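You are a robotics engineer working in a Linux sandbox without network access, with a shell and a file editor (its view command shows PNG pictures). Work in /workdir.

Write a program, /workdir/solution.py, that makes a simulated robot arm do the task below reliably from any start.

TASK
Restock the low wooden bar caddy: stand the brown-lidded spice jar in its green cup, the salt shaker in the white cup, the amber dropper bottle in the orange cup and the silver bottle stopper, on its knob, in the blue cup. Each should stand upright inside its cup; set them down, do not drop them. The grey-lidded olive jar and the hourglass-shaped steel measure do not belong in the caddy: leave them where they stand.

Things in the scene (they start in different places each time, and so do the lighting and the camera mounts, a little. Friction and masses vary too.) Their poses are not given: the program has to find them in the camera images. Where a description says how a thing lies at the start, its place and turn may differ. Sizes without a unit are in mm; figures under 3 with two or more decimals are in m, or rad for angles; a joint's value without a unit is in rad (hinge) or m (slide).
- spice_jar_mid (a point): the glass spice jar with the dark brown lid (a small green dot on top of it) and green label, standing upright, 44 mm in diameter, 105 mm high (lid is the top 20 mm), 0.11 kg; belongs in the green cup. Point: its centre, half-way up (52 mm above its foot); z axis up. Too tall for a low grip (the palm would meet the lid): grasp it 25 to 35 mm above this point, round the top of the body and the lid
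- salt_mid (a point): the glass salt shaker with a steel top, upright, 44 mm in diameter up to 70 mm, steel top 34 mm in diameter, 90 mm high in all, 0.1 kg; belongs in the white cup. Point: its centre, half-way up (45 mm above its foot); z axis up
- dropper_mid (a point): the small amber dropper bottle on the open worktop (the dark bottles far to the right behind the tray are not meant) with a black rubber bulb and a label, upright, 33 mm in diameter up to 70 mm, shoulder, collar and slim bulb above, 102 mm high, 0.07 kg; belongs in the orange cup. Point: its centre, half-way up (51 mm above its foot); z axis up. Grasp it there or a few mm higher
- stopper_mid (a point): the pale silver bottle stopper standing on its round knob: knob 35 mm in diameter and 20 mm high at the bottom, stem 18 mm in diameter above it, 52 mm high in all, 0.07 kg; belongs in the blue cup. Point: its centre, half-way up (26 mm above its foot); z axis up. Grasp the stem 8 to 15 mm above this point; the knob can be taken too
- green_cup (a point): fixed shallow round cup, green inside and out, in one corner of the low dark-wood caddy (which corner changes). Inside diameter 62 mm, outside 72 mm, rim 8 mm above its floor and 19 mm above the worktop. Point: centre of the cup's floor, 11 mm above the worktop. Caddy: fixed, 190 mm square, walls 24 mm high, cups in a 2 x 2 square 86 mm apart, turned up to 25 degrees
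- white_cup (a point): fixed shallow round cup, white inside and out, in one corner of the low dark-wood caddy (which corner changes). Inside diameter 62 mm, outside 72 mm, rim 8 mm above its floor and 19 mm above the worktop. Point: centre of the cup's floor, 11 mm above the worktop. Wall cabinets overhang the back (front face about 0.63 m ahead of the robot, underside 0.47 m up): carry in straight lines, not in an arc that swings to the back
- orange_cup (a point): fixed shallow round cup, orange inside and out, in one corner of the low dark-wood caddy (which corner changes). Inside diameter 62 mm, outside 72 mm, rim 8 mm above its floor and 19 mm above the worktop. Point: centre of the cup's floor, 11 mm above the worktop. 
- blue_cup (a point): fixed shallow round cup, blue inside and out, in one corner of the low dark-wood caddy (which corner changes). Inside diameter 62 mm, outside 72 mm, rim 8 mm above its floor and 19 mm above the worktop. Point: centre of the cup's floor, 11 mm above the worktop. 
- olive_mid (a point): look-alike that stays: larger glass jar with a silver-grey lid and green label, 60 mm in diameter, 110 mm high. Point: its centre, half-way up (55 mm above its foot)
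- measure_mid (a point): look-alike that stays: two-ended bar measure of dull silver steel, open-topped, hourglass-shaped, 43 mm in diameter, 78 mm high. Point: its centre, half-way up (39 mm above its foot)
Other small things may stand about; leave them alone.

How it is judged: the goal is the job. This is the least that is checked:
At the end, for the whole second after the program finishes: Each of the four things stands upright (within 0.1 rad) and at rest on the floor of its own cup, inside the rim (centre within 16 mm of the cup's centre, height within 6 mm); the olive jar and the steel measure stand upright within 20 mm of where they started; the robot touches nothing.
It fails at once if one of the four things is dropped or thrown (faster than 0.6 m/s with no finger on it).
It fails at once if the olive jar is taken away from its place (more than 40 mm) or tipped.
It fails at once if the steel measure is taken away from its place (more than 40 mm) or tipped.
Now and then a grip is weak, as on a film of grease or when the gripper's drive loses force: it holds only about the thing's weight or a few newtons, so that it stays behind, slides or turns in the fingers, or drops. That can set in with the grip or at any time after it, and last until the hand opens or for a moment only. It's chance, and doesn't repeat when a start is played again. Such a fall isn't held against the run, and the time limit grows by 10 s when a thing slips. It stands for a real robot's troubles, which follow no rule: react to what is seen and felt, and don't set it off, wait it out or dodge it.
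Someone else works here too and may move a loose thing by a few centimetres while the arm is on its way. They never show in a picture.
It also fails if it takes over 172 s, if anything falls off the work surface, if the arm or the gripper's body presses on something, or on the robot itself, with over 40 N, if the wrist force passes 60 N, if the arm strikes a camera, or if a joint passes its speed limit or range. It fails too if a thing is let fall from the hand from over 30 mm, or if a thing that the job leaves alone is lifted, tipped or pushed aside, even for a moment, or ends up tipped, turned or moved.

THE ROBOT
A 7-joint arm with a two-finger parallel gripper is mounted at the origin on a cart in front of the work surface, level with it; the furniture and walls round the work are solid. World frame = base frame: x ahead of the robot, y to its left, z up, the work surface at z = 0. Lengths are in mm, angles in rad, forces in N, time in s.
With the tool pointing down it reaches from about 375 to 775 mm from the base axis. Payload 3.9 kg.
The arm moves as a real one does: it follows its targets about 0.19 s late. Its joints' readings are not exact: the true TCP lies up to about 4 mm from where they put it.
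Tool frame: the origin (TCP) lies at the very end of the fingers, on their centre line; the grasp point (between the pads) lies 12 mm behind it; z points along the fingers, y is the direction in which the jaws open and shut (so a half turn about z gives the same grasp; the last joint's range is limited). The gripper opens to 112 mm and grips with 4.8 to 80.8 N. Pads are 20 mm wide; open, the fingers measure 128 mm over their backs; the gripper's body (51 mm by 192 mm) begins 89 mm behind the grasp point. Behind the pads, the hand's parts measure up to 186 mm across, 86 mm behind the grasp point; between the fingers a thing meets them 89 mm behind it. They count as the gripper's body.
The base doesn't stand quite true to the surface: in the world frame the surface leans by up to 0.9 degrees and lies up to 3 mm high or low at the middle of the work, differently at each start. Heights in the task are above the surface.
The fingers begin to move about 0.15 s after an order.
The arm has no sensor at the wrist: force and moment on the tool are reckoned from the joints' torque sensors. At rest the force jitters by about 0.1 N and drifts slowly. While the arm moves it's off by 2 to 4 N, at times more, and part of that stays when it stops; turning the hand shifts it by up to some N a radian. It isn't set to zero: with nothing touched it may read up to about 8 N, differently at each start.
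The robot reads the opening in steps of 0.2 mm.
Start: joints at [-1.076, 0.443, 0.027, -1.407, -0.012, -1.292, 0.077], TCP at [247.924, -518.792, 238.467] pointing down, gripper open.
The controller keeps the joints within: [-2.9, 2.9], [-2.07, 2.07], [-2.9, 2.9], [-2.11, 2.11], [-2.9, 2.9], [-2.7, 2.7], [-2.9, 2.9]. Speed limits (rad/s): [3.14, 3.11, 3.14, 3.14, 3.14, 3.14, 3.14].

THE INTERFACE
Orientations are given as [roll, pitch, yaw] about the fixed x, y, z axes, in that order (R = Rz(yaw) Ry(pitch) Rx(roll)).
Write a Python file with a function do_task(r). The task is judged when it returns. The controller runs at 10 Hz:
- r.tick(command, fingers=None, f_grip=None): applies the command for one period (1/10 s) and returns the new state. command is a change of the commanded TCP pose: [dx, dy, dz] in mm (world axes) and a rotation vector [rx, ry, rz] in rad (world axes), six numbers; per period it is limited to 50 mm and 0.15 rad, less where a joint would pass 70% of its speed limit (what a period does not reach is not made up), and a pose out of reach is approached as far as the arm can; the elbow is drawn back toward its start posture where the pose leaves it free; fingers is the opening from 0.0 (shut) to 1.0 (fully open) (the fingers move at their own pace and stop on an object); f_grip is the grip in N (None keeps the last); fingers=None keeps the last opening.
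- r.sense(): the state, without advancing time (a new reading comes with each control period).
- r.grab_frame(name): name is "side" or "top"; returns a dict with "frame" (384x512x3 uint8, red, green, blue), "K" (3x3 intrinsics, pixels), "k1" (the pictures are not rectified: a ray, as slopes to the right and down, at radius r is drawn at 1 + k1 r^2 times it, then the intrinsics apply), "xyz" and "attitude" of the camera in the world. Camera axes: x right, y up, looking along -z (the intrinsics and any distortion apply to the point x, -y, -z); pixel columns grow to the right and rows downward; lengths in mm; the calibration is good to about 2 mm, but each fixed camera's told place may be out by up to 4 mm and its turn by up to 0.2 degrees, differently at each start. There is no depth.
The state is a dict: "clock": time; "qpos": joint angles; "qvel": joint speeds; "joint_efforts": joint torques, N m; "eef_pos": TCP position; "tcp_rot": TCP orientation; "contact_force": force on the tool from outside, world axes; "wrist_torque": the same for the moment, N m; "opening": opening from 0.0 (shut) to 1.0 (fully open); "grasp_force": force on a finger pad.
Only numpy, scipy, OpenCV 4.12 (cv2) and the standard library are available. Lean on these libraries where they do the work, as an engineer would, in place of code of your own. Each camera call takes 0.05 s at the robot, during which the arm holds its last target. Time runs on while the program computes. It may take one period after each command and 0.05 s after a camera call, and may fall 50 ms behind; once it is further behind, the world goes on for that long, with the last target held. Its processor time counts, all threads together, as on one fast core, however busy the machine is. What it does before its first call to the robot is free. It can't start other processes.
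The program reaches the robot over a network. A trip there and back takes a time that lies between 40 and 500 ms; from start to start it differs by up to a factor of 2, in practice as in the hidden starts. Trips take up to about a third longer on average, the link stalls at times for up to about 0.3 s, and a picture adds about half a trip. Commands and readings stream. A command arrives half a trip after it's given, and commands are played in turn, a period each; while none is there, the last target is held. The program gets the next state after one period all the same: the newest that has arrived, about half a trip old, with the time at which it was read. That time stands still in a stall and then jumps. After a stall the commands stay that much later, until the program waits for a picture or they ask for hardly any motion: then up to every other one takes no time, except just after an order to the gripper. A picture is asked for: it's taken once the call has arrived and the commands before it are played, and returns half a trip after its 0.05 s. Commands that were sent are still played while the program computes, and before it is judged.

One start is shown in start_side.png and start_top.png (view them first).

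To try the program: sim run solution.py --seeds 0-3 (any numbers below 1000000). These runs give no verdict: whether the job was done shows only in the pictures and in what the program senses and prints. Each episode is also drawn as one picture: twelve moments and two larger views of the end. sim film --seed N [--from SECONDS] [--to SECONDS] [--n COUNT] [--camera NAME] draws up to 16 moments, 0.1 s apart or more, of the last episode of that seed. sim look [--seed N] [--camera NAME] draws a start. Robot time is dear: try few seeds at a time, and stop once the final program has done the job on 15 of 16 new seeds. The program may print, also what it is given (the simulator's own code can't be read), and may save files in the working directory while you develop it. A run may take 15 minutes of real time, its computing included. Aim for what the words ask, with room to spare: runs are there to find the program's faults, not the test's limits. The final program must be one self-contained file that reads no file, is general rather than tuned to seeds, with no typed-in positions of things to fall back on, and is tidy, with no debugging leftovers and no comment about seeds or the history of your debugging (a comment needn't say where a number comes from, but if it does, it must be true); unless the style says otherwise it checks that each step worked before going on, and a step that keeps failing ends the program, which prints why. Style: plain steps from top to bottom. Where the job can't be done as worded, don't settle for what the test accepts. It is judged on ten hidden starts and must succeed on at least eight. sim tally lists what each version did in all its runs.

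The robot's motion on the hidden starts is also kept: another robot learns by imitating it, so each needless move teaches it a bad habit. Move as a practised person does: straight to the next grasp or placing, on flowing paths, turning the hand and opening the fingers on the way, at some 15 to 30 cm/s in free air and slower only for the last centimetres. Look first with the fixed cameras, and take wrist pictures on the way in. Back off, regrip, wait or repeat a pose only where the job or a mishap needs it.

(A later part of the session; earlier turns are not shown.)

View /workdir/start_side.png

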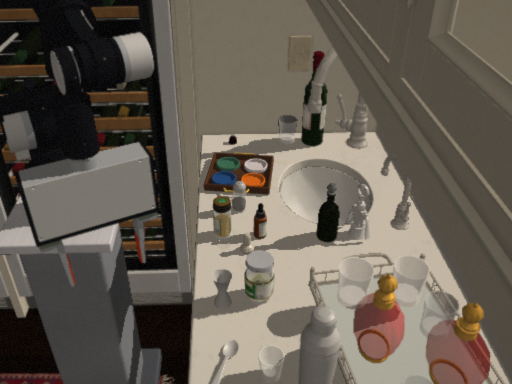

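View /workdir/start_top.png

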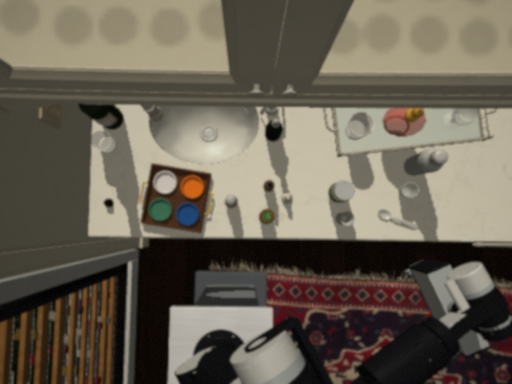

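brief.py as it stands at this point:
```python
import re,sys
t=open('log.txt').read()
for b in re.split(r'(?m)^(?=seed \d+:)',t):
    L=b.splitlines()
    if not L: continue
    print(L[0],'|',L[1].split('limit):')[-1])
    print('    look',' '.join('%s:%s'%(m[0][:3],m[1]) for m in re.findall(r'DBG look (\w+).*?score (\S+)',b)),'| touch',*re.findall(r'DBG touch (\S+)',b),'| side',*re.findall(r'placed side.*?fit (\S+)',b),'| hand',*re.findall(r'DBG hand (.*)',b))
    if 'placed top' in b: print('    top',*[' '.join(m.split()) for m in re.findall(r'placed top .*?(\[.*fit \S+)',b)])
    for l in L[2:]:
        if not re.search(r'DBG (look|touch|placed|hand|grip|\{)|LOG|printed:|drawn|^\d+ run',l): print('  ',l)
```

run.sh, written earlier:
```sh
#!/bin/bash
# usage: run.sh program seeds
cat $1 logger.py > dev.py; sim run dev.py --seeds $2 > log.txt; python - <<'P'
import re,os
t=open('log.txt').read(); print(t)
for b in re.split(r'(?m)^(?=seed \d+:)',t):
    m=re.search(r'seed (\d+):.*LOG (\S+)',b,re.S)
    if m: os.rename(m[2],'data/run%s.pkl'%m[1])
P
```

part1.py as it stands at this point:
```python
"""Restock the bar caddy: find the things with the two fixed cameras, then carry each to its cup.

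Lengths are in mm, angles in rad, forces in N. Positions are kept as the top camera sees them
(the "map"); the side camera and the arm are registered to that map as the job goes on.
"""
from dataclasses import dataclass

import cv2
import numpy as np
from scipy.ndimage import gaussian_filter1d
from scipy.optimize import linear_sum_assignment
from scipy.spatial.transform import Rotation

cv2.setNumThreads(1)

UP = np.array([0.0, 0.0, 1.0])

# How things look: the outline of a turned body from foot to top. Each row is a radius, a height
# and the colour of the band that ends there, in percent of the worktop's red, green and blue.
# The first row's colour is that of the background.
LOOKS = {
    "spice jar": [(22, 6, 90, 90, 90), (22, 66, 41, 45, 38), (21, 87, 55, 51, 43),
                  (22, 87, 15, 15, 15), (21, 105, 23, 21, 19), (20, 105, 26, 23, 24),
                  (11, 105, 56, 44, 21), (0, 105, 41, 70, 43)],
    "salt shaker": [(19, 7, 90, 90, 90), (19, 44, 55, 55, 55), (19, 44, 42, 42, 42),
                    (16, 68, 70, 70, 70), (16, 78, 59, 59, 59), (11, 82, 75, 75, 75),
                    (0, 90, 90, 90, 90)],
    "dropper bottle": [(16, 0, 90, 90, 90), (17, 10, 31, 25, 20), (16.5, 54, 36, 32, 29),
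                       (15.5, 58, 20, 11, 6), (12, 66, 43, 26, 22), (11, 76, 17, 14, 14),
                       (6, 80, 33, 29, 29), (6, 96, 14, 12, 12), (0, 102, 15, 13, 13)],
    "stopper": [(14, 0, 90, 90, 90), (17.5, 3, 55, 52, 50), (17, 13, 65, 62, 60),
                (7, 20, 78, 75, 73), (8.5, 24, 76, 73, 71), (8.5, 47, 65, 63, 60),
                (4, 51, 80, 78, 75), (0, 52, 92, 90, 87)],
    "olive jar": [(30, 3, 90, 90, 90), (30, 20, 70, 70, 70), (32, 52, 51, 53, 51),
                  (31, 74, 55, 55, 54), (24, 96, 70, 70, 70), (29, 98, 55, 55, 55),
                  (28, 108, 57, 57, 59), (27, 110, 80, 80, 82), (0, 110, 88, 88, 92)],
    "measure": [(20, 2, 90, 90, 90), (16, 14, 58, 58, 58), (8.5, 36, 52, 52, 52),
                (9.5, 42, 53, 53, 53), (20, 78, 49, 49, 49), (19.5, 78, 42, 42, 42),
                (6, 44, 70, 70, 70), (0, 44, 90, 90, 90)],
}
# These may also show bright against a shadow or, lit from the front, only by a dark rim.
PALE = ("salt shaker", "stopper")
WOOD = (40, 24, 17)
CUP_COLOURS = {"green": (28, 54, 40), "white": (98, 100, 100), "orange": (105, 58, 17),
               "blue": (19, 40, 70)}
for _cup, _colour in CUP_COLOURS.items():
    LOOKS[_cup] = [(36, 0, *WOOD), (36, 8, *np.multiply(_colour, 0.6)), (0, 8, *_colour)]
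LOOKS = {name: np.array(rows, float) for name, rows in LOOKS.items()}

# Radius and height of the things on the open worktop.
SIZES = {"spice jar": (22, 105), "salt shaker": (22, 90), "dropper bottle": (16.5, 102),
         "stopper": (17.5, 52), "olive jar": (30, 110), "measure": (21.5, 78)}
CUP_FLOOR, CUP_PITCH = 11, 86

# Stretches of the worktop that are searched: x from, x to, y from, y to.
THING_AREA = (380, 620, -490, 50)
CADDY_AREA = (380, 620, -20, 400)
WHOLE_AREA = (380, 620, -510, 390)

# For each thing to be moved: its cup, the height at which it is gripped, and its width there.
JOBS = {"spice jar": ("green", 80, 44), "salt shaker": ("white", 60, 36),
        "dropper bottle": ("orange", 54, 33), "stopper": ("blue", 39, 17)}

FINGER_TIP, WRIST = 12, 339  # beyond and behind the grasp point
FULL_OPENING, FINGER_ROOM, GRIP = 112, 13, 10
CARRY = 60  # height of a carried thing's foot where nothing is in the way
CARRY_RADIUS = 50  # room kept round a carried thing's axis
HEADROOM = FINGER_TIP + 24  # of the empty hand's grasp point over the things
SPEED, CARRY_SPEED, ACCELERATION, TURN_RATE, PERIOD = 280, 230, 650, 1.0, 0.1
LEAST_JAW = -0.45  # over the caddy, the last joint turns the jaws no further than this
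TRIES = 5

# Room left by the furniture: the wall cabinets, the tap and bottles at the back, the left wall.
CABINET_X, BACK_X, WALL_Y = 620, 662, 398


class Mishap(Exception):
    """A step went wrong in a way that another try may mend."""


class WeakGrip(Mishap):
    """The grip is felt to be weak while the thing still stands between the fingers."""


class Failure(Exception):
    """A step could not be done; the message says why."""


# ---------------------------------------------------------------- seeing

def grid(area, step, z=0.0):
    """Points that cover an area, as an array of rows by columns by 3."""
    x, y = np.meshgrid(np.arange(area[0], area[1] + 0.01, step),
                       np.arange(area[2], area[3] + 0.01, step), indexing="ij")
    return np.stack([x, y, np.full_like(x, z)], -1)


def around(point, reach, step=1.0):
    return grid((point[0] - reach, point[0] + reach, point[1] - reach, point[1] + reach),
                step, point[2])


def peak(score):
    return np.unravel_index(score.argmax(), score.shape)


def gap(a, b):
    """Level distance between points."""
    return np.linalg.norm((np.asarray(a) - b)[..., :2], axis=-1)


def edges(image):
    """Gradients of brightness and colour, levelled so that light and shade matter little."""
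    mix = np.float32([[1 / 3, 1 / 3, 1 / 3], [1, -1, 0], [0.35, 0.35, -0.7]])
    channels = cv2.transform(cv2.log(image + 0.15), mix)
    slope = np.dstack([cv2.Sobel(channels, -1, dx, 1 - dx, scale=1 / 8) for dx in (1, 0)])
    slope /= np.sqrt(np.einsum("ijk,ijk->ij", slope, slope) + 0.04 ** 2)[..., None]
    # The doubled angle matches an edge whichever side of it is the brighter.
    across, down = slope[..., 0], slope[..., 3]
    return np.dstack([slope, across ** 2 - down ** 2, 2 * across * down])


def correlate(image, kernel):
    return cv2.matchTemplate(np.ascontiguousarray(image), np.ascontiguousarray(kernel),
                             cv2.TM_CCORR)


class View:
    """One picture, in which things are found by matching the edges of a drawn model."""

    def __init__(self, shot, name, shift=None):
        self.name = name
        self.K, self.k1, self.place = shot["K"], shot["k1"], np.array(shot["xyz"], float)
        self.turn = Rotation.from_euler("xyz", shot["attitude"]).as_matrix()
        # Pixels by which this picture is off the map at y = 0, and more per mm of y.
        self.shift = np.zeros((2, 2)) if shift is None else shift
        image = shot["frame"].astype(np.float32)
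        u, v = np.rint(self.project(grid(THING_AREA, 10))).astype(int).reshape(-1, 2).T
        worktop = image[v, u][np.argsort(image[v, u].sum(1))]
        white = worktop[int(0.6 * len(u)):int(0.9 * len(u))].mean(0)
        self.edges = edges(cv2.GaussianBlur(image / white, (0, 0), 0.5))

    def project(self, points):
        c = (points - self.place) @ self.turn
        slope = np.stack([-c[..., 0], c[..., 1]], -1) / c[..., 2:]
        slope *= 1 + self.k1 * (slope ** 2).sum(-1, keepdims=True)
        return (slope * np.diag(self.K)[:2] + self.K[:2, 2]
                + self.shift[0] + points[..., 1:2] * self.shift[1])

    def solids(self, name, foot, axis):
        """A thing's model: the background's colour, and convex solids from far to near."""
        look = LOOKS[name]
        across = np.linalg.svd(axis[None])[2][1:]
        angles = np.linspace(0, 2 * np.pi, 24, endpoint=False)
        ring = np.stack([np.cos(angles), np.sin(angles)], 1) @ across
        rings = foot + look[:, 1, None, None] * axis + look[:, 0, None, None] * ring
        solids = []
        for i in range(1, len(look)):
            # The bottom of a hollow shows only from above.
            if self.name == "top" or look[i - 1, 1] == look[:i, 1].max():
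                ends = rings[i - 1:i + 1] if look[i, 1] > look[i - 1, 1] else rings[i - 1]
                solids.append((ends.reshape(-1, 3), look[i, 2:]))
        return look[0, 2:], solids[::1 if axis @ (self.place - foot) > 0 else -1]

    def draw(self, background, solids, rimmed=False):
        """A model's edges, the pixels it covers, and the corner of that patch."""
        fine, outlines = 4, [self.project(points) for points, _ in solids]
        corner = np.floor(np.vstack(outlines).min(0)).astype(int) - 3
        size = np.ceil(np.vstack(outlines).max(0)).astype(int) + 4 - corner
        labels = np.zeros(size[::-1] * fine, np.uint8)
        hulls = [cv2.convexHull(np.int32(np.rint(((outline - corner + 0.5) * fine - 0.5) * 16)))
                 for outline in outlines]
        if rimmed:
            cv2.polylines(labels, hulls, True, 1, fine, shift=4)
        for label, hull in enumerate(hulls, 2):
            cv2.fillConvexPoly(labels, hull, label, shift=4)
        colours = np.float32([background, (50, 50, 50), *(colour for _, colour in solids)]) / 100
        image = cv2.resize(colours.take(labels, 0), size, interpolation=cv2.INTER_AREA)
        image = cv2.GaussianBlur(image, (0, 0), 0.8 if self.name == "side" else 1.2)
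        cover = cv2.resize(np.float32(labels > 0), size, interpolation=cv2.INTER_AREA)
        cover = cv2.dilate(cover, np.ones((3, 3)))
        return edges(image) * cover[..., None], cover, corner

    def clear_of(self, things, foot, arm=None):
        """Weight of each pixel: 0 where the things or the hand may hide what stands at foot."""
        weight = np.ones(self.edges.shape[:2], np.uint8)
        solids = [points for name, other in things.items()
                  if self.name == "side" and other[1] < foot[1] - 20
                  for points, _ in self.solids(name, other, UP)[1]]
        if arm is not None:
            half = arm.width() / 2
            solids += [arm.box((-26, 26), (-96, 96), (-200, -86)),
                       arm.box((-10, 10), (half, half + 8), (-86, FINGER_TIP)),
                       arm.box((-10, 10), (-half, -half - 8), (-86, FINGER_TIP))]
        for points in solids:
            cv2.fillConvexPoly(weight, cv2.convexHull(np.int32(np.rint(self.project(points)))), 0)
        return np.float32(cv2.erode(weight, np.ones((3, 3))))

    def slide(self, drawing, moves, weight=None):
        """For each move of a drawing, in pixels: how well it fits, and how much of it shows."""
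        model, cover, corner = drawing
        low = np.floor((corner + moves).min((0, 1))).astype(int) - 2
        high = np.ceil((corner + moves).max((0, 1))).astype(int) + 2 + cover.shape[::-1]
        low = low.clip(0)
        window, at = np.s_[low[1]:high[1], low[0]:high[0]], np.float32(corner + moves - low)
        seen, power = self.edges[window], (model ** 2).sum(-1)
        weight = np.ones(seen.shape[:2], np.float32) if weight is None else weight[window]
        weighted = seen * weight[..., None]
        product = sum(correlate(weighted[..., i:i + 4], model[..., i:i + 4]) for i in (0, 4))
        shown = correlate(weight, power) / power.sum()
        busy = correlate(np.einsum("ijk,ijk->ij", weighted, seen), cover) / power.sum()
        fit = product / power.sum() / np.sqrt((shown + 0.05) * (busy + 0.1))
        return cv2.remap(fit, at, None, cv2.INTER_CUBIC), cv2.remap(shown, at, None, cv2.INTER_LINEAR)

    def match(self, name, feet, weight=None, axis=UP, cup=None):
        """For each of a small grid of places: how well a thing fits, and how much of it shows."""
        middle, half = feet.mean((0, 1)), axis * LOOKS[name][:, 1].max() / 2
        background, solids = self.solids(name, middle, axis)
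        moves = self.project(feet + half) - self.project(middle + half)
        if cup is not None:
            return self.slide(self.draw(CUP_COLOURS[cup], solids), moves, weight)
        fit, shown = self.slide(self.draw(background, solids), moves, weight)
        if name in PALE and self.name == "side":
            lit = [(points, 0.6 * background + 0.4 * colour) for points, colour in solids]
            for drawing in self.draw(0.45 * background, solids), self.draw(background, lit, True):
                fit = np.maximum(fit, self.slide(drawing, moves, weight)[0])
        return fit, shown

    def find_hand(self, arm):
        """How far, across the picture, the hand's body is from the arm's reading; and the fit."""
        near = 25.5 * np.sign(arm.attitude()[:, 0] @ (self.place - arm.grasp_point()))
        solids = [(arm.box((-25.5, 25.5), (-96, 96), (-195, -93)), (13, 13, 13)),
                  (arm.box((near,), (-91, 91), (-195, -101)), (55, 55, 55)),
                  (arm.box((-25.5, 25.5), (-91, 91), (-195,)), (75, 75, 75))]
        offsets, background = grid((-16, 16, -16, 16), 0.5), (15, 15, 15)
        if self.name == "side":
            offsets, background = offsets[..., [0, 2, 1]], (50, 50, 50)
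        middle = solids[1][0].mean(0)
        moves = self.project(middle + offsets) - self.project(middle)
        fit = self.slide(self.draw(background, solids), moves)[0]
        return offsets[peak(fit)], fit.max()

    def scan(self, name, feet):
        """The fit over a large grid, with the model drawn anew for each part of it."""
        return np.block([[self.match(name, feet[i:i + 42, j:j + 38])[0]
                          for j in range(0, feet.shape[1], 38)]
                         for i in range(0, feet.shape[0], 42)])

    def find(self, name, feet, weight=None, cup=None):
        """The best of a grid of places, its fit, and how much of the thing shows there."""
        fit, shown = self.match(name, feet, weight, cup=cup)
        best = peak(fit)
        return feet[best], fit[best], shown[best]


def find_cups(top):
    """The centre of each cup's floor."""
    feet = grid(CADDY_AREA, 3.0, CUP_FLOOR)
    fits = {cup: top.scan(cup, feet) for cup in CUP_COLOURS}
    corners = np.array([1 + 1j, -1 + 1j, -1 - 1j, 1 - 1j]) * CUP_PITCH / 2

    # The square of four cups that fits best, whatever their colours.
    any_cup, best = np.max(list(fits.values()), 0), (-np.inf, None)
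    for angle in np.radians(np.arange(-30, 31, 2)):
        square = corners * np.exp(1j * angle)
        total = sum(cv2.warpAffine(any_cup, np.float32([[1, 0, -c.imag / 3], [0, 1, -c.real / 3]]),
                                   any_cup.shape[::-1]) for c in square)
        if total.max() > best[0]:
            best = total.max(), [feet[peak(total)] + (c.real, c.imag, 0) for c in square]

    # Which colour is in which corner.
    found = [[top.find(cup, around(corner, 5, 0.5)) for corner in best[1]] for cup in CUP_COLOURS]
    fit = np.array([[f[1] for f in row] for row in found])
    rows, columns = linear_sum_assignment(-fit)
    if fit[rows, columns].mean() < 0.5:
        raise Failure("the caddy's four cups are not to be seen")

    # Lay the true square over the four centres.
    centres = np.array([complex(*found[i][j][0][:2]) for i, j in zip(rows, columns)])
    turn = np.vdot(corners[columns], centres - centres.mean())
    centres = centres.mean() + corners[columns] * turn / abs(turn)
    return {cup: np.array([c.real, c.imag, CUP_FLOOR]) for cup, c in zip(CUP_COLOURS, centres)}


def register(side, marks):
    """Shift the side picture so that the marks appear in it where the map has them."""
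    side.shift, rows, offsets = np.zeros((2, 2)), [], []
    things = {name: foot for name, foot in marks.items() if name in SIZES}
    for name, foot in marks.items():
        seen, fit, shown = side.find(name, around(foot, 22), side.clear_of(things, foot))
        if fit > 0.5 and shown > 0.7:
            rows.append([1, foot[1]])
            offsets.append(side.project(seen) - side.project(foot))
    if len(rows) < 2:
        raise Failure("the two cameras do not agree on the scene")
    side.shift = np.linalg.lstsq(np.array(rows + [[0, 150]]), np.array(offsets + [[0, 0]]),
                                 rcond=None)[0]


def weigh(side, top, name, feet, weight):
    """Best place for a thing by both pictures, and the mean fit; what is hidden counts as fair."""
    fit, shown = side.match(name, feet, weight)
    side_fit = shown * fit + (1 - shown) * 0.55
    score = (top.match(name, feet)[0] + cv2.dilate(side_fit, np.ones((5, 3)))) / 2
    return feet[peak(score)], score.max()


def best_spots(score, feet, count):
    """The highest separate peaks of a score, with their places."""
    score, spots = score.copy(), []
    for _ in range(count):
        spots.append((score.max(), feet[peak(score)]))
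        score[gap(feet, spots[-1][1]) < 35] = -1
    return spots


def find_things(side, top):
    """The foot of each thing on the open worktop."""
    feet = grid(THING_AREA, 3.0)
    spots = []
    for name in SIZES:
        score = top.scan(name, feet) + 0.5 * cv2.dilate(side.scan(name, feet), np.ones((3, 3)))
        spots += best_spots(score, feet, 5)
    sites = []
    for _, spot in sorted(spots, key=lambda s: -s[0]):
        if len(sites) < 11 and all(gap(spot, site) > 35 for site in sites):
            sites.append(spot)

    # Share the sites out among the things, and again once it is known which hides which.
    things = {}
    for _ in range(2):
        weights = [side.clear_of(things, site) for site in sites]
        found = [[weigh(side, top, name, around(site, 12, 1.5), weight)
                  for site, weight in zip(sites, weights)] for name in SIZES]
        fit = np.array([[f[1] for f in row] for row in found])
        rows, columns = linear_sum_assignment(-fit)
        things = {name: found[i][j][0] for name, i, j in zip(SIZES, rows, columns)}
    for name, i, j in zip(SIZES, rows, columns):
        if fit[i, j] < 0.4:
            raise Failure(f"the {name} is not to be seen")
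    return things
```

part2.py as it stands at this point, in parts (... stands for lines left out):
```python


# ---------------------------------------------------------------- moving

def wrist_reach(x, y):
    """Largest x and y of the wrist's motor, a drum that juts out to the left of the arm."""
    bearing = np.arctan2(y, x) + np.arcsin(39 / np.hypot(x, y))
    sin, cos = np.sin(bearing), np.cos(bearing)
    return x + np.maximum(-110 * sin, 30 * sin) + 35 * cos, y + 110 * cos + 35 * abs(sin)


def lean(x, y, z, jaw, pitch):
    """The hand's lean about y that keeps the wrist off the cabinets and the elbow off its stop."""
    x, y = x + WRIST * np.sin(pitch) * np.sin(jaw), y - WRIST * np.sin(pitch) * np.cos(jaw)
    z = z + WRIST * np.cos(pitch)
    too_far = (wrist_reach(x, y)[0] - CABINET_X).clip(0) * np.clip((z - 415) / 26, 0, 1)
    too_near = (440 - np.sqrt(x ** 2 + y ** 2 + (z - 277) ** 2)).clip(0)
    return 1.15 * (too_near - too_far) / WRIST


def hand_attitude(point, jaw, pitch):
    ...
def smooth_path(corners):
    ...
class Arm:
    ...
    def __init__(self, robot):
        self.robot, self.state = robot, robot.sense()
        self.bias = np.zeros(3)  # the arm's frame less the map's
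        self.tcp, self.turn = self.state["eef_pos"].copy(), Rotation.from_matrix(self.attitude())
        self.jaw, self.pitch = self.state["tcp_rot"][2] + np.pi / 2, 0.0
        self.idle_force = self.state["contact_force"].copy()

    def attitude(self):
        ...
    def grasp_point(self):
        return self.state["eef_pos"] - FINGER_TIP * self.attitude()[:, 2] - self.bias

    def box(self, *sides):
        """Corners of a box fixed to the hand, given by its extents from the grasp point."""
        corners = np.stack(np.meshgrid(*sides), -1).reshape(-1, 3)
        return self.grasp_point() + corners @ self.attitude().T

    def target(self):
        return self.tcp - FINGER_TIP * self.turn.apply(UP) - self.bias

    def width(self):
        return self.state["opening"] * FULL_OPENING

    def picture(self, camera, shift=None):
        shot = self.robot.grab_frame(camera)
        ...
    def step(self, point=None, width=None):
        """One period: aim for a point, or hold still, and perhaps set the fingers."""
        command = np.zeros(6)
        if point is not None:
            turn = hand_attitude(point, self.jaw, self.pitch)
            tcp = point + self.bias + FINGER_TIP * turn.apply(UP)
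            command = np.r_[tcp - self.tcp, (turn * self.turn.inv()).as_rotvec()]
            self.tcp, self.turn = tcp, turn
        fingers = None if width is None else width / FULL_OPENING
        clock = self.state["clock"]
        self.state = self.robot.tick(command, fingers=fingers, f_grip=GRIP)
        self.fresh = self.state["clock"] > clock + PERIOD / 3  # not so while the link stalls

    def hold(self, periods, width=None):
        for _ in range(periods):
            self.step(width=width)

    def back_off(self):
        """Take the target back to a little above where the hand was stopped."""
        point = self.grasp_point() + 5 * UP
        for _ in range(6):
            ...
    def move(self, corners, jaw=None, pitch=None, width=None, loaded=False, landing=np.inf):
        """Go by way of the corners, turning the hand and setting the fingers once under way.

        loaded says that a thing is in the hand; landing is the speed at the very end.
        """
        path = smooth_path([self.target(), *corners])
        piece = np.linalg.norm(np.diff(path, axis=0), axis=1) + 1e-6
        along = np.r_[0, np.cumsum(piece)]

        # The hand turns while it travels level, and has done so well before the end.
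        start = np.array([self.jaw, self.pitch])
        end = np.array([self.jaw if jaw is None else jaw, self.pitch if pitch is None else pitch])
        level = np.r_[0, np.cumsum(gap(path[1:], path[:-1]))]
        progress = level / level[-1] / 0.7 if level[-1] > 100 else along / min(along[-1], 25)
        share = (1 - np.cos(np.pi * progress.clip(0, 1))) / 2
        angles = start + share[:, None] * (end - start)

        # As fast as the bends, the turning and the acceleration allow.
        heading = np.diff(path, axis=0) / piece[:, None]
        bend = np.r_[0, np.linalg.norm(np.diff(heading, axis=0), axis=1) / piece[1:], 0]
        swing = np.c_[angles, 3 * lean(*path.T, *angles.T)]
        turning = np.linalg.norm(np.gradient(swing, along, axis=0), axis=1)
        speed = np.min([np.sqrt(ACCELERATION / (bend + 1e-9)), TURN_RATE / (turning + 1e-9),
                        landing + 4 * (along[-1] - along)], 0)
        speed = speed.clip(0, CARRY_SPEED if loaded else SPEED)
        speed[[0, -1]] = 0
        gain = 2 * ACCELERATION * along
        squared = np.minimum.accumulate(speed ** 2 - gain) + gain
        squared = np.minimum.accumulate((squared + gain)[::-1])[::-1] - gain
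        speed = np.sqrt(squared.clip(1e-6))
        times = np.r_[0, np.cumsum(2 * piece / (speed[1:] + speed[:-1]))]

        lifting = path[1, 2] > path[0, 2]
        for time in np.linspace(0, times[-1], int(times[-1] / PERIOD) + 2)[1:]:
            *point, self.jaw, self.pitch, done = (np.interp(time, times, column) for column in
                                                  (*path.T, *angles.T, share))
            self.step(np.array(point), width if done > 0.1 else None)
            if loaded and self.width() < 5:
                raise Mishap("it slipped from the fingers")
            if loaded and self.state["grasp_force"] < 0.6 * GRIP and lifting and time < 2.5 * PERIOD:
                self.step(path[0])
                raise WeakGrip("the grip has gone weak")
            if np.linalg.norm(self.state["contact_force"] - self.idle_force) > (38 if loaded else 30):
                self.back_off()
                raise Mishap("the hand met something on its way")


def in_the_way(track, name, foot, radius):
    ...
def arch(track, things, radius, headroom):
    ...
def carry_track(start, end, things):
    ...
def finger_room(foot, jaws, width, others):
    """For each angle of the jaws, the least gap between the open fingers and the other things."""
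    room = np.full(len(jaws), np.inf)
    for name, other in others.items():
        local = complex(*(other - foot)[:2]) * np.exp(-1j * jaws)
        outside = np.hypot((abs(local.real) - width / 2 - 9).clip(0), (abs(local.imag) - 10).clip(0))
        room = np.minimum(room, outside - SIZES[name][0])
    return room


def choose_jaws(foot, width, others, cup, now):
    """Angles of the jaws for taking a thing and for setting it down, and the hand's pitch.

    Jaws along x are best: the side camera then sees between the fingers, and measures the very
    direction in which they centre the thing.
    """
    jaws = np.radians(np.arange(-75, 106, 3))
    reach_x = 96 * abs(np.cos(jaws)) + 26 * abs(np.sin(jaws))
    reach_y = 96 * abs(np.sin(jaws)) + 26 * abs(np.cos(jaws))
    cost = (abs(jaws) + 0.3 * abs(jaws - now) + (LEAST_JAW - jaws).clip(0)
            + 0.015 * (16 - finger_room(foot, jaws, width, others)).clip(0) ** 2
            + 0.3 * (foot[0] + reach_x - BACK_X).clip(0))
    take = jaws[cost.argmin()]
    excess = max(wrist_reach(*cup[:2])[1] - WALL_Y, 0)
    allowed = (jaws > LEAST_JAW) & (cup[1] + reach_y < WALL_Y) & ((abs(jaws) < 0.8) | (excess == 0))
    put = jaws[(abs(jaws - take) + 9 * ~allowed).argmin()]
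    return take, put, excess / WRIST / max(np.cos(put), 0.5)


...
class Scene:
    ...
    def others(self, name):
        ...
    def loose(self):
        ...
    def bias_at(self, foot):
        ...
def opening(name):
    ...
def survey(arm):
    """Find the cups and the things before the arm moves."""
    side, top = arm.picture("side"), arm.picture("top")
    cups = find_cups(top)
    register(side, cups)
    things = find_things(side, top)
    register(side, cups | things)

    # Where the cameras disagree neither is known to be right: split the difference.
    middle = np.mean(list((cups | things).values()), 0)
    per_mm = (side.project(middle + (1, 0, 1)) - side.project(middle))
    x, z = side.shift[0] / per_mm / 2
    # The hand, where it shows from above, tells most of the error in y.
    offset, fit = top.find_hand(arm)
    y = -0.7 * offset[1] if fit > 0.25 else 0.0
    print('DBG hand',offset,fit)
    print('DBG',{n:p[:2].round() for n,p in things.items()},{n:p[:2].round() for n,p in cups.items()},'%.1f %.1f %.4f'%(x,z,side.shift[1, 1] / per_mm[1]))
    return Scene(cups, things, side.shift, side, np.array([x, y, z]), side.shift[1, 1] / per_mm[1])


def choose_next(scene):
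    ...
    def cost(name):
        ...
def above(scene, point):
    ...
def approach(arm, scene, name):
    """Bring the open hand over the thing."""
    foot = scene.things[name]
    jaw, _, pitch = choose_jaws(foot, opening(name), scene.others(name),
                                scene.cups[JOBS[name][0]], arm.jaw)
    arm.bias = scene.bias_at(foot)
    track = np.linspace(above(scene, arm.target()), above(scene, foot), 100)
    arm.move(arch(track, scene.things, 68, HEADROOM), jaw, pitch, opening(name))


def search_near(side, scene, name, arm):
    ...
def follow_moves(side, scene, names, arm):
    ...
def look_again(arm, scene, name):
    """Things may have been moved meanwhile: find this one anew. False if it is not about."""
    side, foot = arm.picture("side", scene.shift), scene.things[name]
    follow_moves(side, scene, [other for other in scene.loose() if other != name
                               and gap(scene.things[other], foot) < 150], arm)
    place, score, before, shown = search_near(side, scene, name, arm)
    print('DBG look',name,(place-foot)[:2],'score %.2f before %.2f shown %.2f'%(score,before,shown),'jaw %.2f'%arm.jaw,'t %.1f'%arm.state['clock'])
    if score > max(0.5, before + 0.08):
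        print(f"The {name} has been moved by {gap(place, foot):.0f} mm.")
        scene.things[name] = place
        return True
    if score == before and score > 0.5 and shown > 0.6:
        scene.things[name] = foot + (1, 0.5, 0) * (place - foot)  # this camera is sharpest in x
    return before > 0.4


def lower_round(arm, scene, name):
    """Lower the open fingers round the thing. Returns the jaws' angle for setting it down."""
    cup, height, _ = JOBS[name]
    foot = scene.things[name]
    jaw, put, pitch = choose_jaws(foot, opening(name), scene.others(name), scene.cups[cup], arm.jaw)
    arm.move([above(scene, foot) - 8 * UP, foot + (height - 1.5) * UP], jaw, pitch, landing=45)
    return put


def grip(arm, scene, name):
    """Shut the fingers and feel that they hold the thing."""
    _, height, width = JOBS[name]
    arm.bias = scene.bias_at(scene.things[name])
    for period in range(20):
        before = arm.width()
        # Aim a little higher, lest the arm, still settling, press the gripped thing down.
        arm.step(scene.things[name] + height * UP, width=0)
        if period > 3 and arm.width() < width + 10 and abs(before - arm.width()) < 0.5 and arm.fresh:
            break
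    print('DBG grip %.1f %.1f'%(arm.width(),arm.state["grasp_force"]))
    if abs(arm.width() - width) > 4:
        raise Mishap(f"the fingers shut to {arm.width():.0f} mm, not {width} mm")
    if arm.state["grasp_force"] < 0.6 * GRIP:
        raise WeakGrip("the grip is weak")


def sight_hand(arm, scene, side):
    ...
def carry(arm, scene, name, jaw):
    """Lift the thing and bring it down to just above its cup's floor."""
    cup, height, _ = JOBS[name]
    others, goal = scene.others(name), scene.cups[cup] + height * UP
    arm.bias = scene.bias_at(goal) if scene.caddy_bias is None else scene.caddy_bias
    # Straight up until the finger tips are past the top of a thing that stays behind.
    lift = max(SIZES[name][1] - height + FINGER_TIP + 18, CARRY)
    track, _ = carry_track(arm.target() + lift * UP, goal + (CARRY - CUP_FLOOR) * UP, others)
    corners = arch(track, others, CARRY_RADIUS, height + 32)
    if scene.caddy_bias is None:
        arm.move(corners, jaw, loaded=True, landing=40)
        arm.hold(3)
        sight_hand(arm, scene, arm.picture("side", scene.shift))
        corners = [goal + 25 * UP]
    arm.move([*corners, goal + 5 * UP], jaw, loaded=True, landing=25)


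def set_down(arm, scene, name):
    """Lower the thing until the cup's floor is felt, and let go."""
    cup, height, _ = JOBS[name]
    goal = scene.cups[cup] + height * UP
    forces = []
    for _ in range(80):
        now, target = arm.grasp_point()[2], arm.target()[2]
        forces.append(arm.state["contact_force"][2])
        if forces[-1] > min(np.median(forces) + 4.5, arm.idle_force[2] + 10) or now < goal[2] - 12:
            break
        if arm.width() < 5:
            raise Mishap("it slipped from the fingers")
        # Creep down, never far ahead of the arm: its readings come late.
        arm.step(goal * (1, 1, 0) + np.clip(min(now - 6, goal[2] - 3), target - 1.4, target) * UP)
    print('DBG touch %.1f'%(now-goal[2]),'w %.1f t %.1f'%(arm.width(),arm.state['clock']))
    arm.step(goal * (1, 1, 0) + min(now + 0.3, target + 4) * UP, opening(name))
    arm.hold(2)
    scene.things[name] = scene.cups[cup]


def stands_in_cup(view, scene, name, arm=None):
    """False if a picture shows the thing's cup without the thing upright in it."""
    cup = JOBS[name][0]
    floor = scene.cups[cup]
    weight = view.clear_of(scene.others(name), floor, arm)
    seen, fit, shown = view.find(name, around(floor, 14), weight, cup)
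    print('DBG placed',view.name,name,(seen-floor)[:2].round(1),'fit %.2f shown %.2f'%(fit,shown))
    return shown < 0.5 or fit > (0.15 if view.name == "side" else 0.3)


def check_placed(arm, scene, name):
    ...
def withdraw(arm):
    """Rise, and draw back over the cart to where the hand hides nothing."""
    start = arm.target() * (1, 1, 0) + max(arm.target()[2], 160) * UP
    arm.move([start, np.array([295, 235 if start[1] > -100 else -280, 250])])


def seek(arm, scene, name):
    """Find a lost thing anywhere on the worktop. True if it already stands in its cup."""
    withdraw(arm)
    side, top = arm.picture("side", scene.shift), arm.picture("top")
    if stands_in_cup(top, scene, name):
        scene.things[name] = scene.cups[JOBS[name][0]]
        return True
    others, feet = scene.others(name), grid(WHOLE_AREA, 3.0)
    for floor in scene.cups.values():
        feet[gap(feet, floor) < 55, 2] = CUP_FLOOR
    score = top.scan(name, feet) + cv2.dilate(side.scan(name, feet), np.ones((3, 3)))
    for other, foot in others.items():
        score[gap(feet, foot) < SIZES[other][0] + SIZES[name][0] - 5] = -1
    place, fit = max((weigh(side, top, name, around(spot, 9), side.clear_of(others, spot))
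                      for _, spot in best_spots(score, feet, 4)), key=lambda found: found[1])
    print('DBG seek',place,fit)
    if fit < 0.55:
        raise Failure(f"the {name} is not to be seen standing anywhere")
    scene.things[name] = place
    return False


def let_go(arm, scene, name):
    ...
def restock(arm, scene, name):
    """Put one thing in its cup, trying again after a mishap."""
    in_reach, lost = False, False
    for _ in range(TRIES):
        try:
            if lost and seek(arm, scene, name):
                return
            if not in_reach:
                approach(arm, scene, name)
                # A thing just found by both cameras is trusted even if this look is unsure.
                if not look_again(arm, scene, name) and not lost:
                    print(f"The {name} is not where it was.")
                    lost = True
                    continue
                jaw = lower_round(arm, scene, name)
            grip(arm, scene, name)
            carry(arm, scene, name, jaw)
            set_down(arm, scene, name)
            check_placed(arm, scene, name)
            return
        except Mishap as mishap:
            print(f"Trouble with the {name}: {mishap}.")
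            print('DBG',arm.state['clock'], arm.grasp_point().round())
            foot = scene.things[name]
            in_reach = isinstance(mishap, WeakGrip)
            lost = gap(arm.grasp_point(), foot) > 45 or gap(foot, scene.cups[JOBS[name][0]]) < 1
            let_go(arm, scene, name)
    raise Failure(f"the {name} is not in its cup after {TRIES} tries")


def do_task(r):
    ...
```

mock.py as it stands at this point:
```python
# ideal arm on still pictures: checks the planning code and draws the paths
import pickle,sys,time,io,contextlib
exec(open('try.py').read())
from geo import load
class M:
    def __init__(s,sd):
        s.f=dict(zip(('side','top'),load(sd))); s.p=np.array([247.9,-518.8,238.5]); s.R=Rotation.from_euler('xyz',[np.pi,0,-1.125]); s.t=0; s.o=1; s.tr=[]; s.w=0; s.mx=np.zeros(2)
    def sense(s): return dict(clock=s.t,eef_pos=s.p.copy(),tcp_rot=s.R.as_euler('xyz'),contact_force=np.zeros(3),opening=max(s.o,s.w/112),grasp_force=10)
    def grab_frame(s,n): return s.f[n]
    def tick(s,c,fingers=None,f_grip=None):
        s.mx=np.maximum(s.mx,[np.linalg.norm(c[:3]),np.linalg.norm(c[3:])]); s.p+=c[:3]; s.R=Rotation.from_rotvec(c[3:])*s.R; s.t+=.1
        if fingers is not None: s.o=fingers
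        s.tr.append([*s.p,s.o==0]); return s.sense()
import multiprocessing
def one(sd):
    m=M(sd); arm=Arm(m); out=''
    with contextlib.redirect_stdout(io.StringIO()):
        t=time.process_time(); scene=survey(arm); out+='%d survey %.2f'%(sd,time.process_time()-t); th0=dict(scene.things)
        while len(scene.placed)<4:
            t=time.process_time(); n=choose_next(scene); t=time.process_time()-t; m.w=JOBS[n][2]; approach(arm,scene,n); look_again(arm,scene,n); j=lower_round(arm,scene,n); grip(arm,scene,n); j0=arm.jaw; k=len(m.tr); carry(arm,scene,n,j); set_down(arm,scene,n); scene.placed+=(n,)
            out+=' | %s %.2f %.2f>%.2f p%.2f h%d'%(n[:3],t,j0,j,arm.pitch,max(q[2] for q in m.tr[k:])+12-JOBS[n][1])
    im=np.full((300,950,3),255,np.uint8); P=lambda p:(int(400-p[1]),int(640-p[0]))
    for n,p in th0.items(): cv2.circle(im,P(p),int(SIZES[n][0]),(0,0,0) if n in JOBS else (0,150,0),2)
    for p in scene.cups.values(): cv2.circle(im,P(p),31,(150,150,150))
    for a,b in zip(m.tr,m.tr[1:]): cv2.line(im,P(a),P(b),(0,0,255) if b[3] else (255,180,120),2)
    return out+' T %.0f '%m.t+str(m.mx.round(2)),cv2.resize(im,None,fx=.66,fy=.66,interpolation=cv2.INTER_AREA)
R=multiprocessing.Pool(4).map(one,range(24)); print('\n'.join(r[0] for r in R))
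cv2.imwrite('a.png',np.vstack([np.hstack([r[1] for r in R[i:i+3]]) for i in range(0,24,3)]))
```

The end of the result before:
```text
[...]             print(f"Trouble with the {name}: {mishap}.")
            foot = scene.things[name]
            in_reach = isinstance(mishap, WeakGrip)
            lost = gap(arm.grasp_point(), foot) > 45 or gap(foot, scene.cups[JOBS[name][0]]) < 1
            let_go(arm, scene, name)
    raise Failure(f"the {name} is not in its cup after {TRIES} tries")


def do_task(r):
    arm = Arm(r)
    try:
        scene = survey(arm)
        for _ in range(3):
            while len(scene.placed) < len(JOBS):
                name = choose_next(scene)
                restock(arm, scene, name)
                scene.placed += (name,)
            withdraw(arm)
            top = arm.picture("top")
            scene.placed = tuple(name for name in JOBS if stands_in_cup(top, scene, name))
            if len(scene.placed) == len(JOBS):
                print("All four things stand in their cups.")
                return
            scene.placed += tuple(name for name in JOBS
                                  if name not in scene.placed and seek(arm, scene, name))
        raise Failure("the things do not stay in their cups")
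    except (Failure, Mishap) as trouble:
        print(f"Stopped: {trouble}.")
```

```bash
cd /workdir; python - <<'E'
def rep(a,b):
    global s
    assert s.count(a)==1,(a,s.count(a)); s=s.replace(a,b)
s=open('part1.py').read()
rep('LEAST_JAW = -0.45  # over the caddy, the last joint turns the jaws no further than this\n','')
rep('''class WeakGrip(''','''class Slip(Mishap):
    """The thing has slipped out of the fingers."""


class WeakGrip(''')
rep('''FINGER_TIP, WRIST = 12, 339  # beyond and behind the grasp point
FULL_OPENING, FINGER_ROOM, GRIP = 112, 13, 10
''','''FINGER_TIP, WRIST = 12, 339  # beyond and behind the grasp point
FULL_OPENING = 112
FINGER_ROOM = 13  # between each open finger and the thing
GRIP = 10  # light, so that a thing pressed on the floor slides in the fingers at about 25 N
''')
rep('''        return cv2.remap(fit, at, None, cv2.INTER_CUBIC), cv2.remap(shown, at, None, cv2.INTER_LINEAR)''','''        return (cv2.remap(fit, at, None, cv2.INTER_CUBIC),
                cv2.remap(shown, at, None, cv2.INTER_LINEAR))''')
rep('''        low = np.floor((corner + moves).min((0, 1))).astype(int) - 2
''','''        low = (np.floor((corner + moves).min((0, 1))).astype(int) - 2).clip(0)
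''');rep('        low = low.clip(0)\n','')
rep('''def around(point, reach, step=1.0):
''','''def around(point, reach, step=1.0):
    """A square grid about a point.""" 
'''.replace('""" ','"""'))
open('part1.py','w').write(s)
s=open('part2.py').read()
rep('''def wrist_reach(x, y):''','''def bearing(x, y):
    """The angle of the arm's first joint when the wrist is over a point."""
    return np.arctan2(y, x) + np.arcsin(39 / np.hypot(x, y))


def least_jaw(point):
    """The least angle of the jaws that the last joint's range allows there, with some to spare."""
    return bearing(point[0], point[1]) + np.pi / 2 - 2.7


def wrist_reach(x, y):''')
rep('''    bearing = np.arctan2(y, x) + np.arcsin(39 / np.hypot(x, y))
    sin, cos = np.sin(bearing), np.cos(bearing)
''','''    sin, cos = np.sin(bearing(x, y)), np.cos(bearing(x, y))
''')
rep('''    cost = (abs(jaws) + 0.3 * abs(jaws - now) + (LEAST_JAW - jaws).clip(0)
''','''    cost = (abs(jaws) + 0.3 * abs(jaws - now) + (least_jaw(cup) - jaws).clip(0)
            + 100 * (jaws < least_jaw(0.7 * foot + 0.3 * cup))
''')
rep('''    allowed = (jaws > LEAST_JAW) & (cup[1] + reach_y < WALL_Y) & ((abs(jaws) < 0.8) | (excess == 0))
''','''    allowed = ((jaws > least_jaw(cup)) & (cup[1] + reach_y < WALL_Y)
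               & ((abs(jaws) < 0.8) | (excess == 0)))
''')
rep('''    excess = max(wrist_reach''','''
    # At a cup near the left wall the hand is pitched, to keep the wrist off the wall.
    excess = max(wrist_reach''')
rep('''    arm.move([start, np.array([295, 235 if start[1] > -100 else -280, 250])])''','''    end = np.array([295, 235 if start[1] > -100 else -280, 250])
    arm.move([start, end], max(arm.jaw, least_jaw(end)))''')
s=s.replace('raise Mishap("it slipped from the fingers")','raise Slip("it slipped from the fingers")')
rep('''            foot = scene.things[name]
            in_reach = isinstance(mishap, WeakGrip)
            lost = gap(arm.grasp_point(), foot) > 45 or gap(foot, scene.cups[JOBS[name][0]]) < 1
''','''            in_reach = isinstance(mishap, WeakGrip)
            stayed = isinstance(mishap, Slip) and gap(arm.grasp_point(), scene.things[name]) < 45
            lost = not (in_reach or stayed)
''')
rep('''    if score > max(0.5, before + 0.08):
''','''    if score > max(0.5, before + (0.08 if gap(place, foot) > 20 else 0)):
''')
rep('fit < 0.55','fit < 0.5')
rep('''        self.idle_force = self.state["contact_force"].copy()
''','''        self.idle_force = self.state["contact_force"].copy()
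        self.fresh = True  # whether the last reading was new; not so while the link stalls
''')
rep('  # not so while the link stalls\n\n    def hold','\n\n    def hold')
rep('''    def hold(self, periods, width=None):
        for _ in range(periods):
            self.step(width=width)''','''    def hold(self, periods):
        for _ in range(periods):
            self.step()''')
rep('''    def target(self):
''','''    def target(self):
        """Where the grasp point has been told to be."""
''')
rep('''            if loaded and self.state["grasp_force"] < 0.6 * GRIP and lifting and time < 2.5 * PERIOD:
''','''            hardly_lifted = loaded and rising and time < 2.5 * PERIOD
            if hardly_lifted and self.state["grasp_force"] < 0.6 * GRIP:
''');rep('lifting = path','rising = path')
rep('''            if np.linalg.norm(self.state["contact_force"] - self.idle_force) > (38 if loaded else 30):
''','''            push = np.linalg.norm(self.state["contact_force"] - self.idle_force)
            if push > (38 if loaded else 30):
''')
rep('''        outside = np.hypot((abs(local.real) - width / 2 - 9).clip(0), (abs(local.imag) - 10).clip(0))
''','''        outside = np.hypot((abs(local.real) - width / 2 - 9).clip(0),
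                           (abs(local.imag) - 10).clip(0))
''')
rep('''        if period > 3 and arm.width() < width + 10 and abs(before - arm.width()) < 0.5 and arm.fresh:
''','''        stopped = arm.fresh and abs(before - arm.width()) < 0.5
        if period > 3 and stopped and arm.width() < width + 10:
''')
rep('per_mm = (side.project(middle + (1, 0, 1)) - side.project(middle))','per_mm = side.project(middle + (1, 0, 1)) - side.project(middle)')
rep('''    if scene.caddy_bias is None:
        arm.move(corners''','''    if scene.caddy_bias is None:  # the first time over the caddy: see where the hand truly is
        arm.move(corners''')
rep('''    too_near = (440''','''    # The shoulder is 277 up, and the elbow folds until the wrist is 426 from it.
    too_near = (440''')
open('part2.py','w').write(s)
E
cat > build.sh <<'E'
cat part1.py part2.py > try.py; grep -v "print('DBG" try.py | sed 's/    seen, fit, shown = view.find/    _, fit, shown = view.find/' > solution.py
E
bash build.sh; awk 'length>100' solution.py; python -m pyflakes solution.py 2>&1 | head
python - <<'E'
s=open('mock.py').read()
s=s.replace("s.tr.append([*s.p,s.o==0])","y=s.R.as_euler('xyz')[2]; s.q7=max(getattr(s,'q7',0),bearing(*s.p[:2])-y); s.tr.append([*s.p,s.o==0])").replace("+str(m.mx.round(2))","+str(m.mx.round(2))+' q7 %.2f'%m.q7")
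open('mock.py','w').write(s)
E
OMP_NUM_THREADS=1 python mock.py | sed 's/ p0.00//g'
cat > drop.py <<'E'

_plain = do_task
class _Dropper:
    """Test only: lets the first carried thing go in mid-carry."""
    def __init__(s, r): s.r, s.n, s.y, s.shut = r, 0, 0.0, False
    def sense(s): return s.r.sense()
    def grab_frame(s, n): return s.r.grab_frame(n)
    def tick(s, c, fingers=None, f_grip=None):
        if fingers is not None: s.shut = fingers == 0
        if s.shut: s.y += c[1]
        if s.y > 50 and s.n < 3:
            fingers = (0.5, 0.5, 0.0)[s.n]; s.n += 1
        return s.r.tick(c, fingers=fingers, f_grip=f_grip)
def do_task(r): _plain(_Dropper(r))
E
cat try.py drop.py > trydrop.py; ./run.sh trydrop.py 8 >/dev/null; python brief.py; ./run.sh trydrop.py 11 >/dev/null; python brief.py; grep seek log.txt; ls -t pics | head -2
```

```text
0 survey 1.53 | sal 0.05 0.00>0.00 h62 | dro 0.04 -0.52>-0.52 h77 | spi 0.03 0.00>0.00 h61 | sto 0.02 0.00>0.00 h147 T 38 [27.95  0.08] q7 2.43
1 survey 1.77 | spi 0.05 0.00>0.00 p0.02 h120 | sal 0.04 0.00>0.00 h58 | dro 0.02 0.00>0.00 h72 | sto 0.01 0.00>0.00 h57 T 35 [27.98  0.07] q7 2.17
2 survey 2.17 | dro 0.06 0.00>0.00 h76 | spi 0.05 0.00>0.00 h62 | sto 0.04 0.00>0.00 h150 | sal 0.02 0.00>0.00 h147 T 39 [27.71  0.05] q7 2.15
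3 survey 1.78 | sto 0.06 0.94>0.94 h58 | sal 0.04 0.00>0.00 h58 | dro 0.03 0.00>0.00 h73 | spi 0.02 0.00>0.00 h58 T 37 [27.93  0.1 ] q7 2.17
4 survey 1.70 | spi 0.06 0.00>0.00 h142 | sal 0.05 0.00>0.00 h110 | dro 0.03 0.00>0.00 h142 | sto 0.02 0.00>0.00 h110 T 40 [27.76  0.07] q7 2.11
5 survey 1.61 | sto 0.06 0.21>0.21 p0.01 h64 | dro 0.04 0.00>0.00 h75 | sal 0.03 0.00>0.00 h63 | spi 0.01 0.00>0.00 h113 T 39 [27.96  0.03] q7 2.11
6 survey 1.83 | sal 0.05 0.00>0.00 h62 | spi 0.04 0.00>0.00 h86 | dro 0.03 0.00>0.00 h80 | sto 0.01 0.00>0.00 h135 T 35 [27.57  0.05] q7 2.00
7 survey 1.53 | spi 0.06 0.00>0.00 h87 | sto 0.04 0.00>0.00 h62 | dro 0.03 0.79>0.79 h74 | sal 0.01 1.05>1.05 h62 T 38 [27.99  0.1 ] q7 2.11
8 survey 1.69 | spi 0.06 0.00>0.00 h57 | dro 0.05 0.00>0.00 h107 | sal 0.04 0.00>0.00 h139 | sto 0.02 0.00>0.00 p0.01 h139 T 40 [27.8   0.06] q7 2.19
9 survey 1.66 | sto 0.05 0.00>0.00 h59 | spi 0.04 0.94>0.94 h60 | sal 0.03 0.00>0.00 h60 | dro 0.01 0.00>0.00 h77 T 36 [27.9  0.1] q7 2.01
10 survey 1.70 | sal 0.04 0.00>0.00 h86 | sto 0.03 0.00>0.00 h62 | dro 0.02 0.00>0.00 h78 | spi 0.01 0.00>0.00 h62 T 32 [27.28  0.06] q7 2.01
11 survey 2.00 | sal 0.06 0.00>0.00 h60 | spi 0.04 0.00>0.00 h60 | dro 0.03 0.00>0.00 h77 | sto 0.02 0.00>0.00 h109 T 37 [27.85  0.05] q7 2.14
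12 survey 1.66 | spi 0.05 0.00>0.00 h107 | dro 0.04 0.00>0.00 h74 | sal 0.03 0.00>0.00 h60 | sto 0.02 0.00>0.00 h60 T 36 [27.5   0.09] q7 2.15
13 survey 1.52 | sto 0.06 0.00>0.00 h61 | sal 0.04 0.00>0.00 h61 | dro 0.03 0.00>0.00 h96 | spi 0.01 0.00>0.00 h143 T 38 [27.92  0.06] q7 2.14
14 survey 2.04 | sal 0.05 0.00>0.00 h56 | spi 0.04 0.42>0.42 h56 | sto 0.03 0.94>0.94 h56 | dro 0.01 0.00>0.00 h144 T 35 [27.95  0.1 ] q7 2.03
15 survey 1.81 | dro 0.06 0.00>0.00 p0.03 h74 | sal 0.05 0.00>0.00 h84 | sto 0.03 0.00>0.00 h60 | spi 0.01 0.00>0.00 h59 T 39 [27.9   0.05] q7 2.21
16 survey 1.62 | spi 0.06 0.00>0.00 h60 | dro 0.05 0.00>0.00 h78 | sto 0.04 0.00>0.00 h62 | sal 0.02 0.00>0.00 h62 T 38 [27.85  0.05] q7 2.16
17 survey 1.71 | sal 0.05 0.00>0.00 h110 | spi 0.04 0.00>0.00 h59 | dro 0.03 0.79>0.79 h71 | sto 0.02 0.00>0.00 h59 T 37 [27.76  0.1 ] q7 2.09
18 survey 1.68 | spi 0.05 0.05>0.05 h63 | sto 0.04 1.10>1.10 h62 | dro 0.03 0.00>0.00 h145 | sal 0.02 0.00>0.00 h144 T 36 [27.93  0.1 ] q7 2.07
19 survey 1.82 | spi 0.06 0.00>0.00 h60 | sal 0.05 0.00>0.00 h85 | sto 0.03 0.00>0.00 h59 | dro 0.01 0.00>0.00 h72 T 39 [27.72  0.06] q7 2.16
20 survey 2.05 | dro 0.06 0.00>0.00 p0.07 h76 | sto 0.05 0.00>0.00 p0.08 h60 | spi 0.03 0.52>0.52 h62 | sal 0.02 0.00>0.00 h61 T 40 [27.96  0.1 ] q7 2.28
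21 survey 1.68 | sto 0.06 0.00>0.00 h56 | spi 0.05 1.31>0.79 p0.01 h57 | sal 0.03 0.73>0.73 h106 | dro 0.01 0.00>0.00 h138 T 40 [27.72  0.1 ] q7 2.07
22 survey 1.81 | dro 0.05 0.00>0.00 h84 | sal 0.04 0.00>0.00 h84 | sto 0.02 0.00>0.00 h60 | spi 0.01 0.00>0.00 h60 T 34 [27.22  0.07] q7 2.01
23 survey 2.18 | spi 0.06 0.00>0.00 p0.01 h121 | dro 0.04 0.00>0.00 h141 | sal 0.03 0.00>0.00 h62 | sto 0.01 0.00>0.00 h62 T 37 [27.84  0.08] q7 2.19
seed 8: ran (56.43 s, 2.58 s of it while the program computed) |  {'wrist_N': 24.19, 'joint_speed': 0.34}; upsets: ['spice_jar was moved 16 mm at 4.5 s']
    look spi:0.72 spi:0.71 dro:0.82 sal:0.68 sto:0.64 | touch 0.1 -1.2 -0.4 -0.8 | side 0.38 0.51 0.31 0.43 | hand [-3.5 -3.   0. ] 0.42823654 [ 2.   0.  -0.5] 0.73
    top [-1. 3.] fit 0.01 [0. 1.] fit 0.65 [-1. 1.] fit 0.71 [-2. -1.] fit 0.79 [-1. 2.] fit 0.82
       The spice jar has been moved by 17 mm.
       Trouble with the spice jar: it slipped from the fingers.
       DBG 8.45 [446. 114. 144.]
       DBG seek [454. -20.   0.] 0.78394896
       Trouble with the stopper: the grip has gone weak.
       DBG 45.0833 [ 475. -413.   39.]
       All four things stand in their cups.
seed 11: ran (56.23 s, 3.13 s of it while the program computed) |  {'wrist_N': 32.18, 'joint_speed': 0.32}
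    look sal:0.75 sal:0.58 spi:0.65 dro:0.87 sto:0.71 | touch 4.1 -0.4 -1.3 -3.1 | side 0.43 0.38 0.49 0.47 | hand [-6.5 -2.5  0. ] 0.42302635 [-3.   0.   4.5] 0.77
    top [ 3. -14.] fit -0.08 [ 2. -2.] fit 0.70 [ 2. -1.] fit 0.65 [-2. -4.] fit 0.75 [2. 0.] fit 0.83
       Trouble with the salt shaker: it slipped from the fingers.
       DBG 9.4417 [536. 123. 126.]
       DBG seek [516.  -7.   0.] 0.6624958
       Trouble with the dropper bottle: the grip has gone weak.
       DBG 35.2583 [ 531. -277.   54.]
       All four things stand in their cups.
    DBG seek [516.  -7.   0.] 0.6624958
film_51_11.png
film_50_8.png
```

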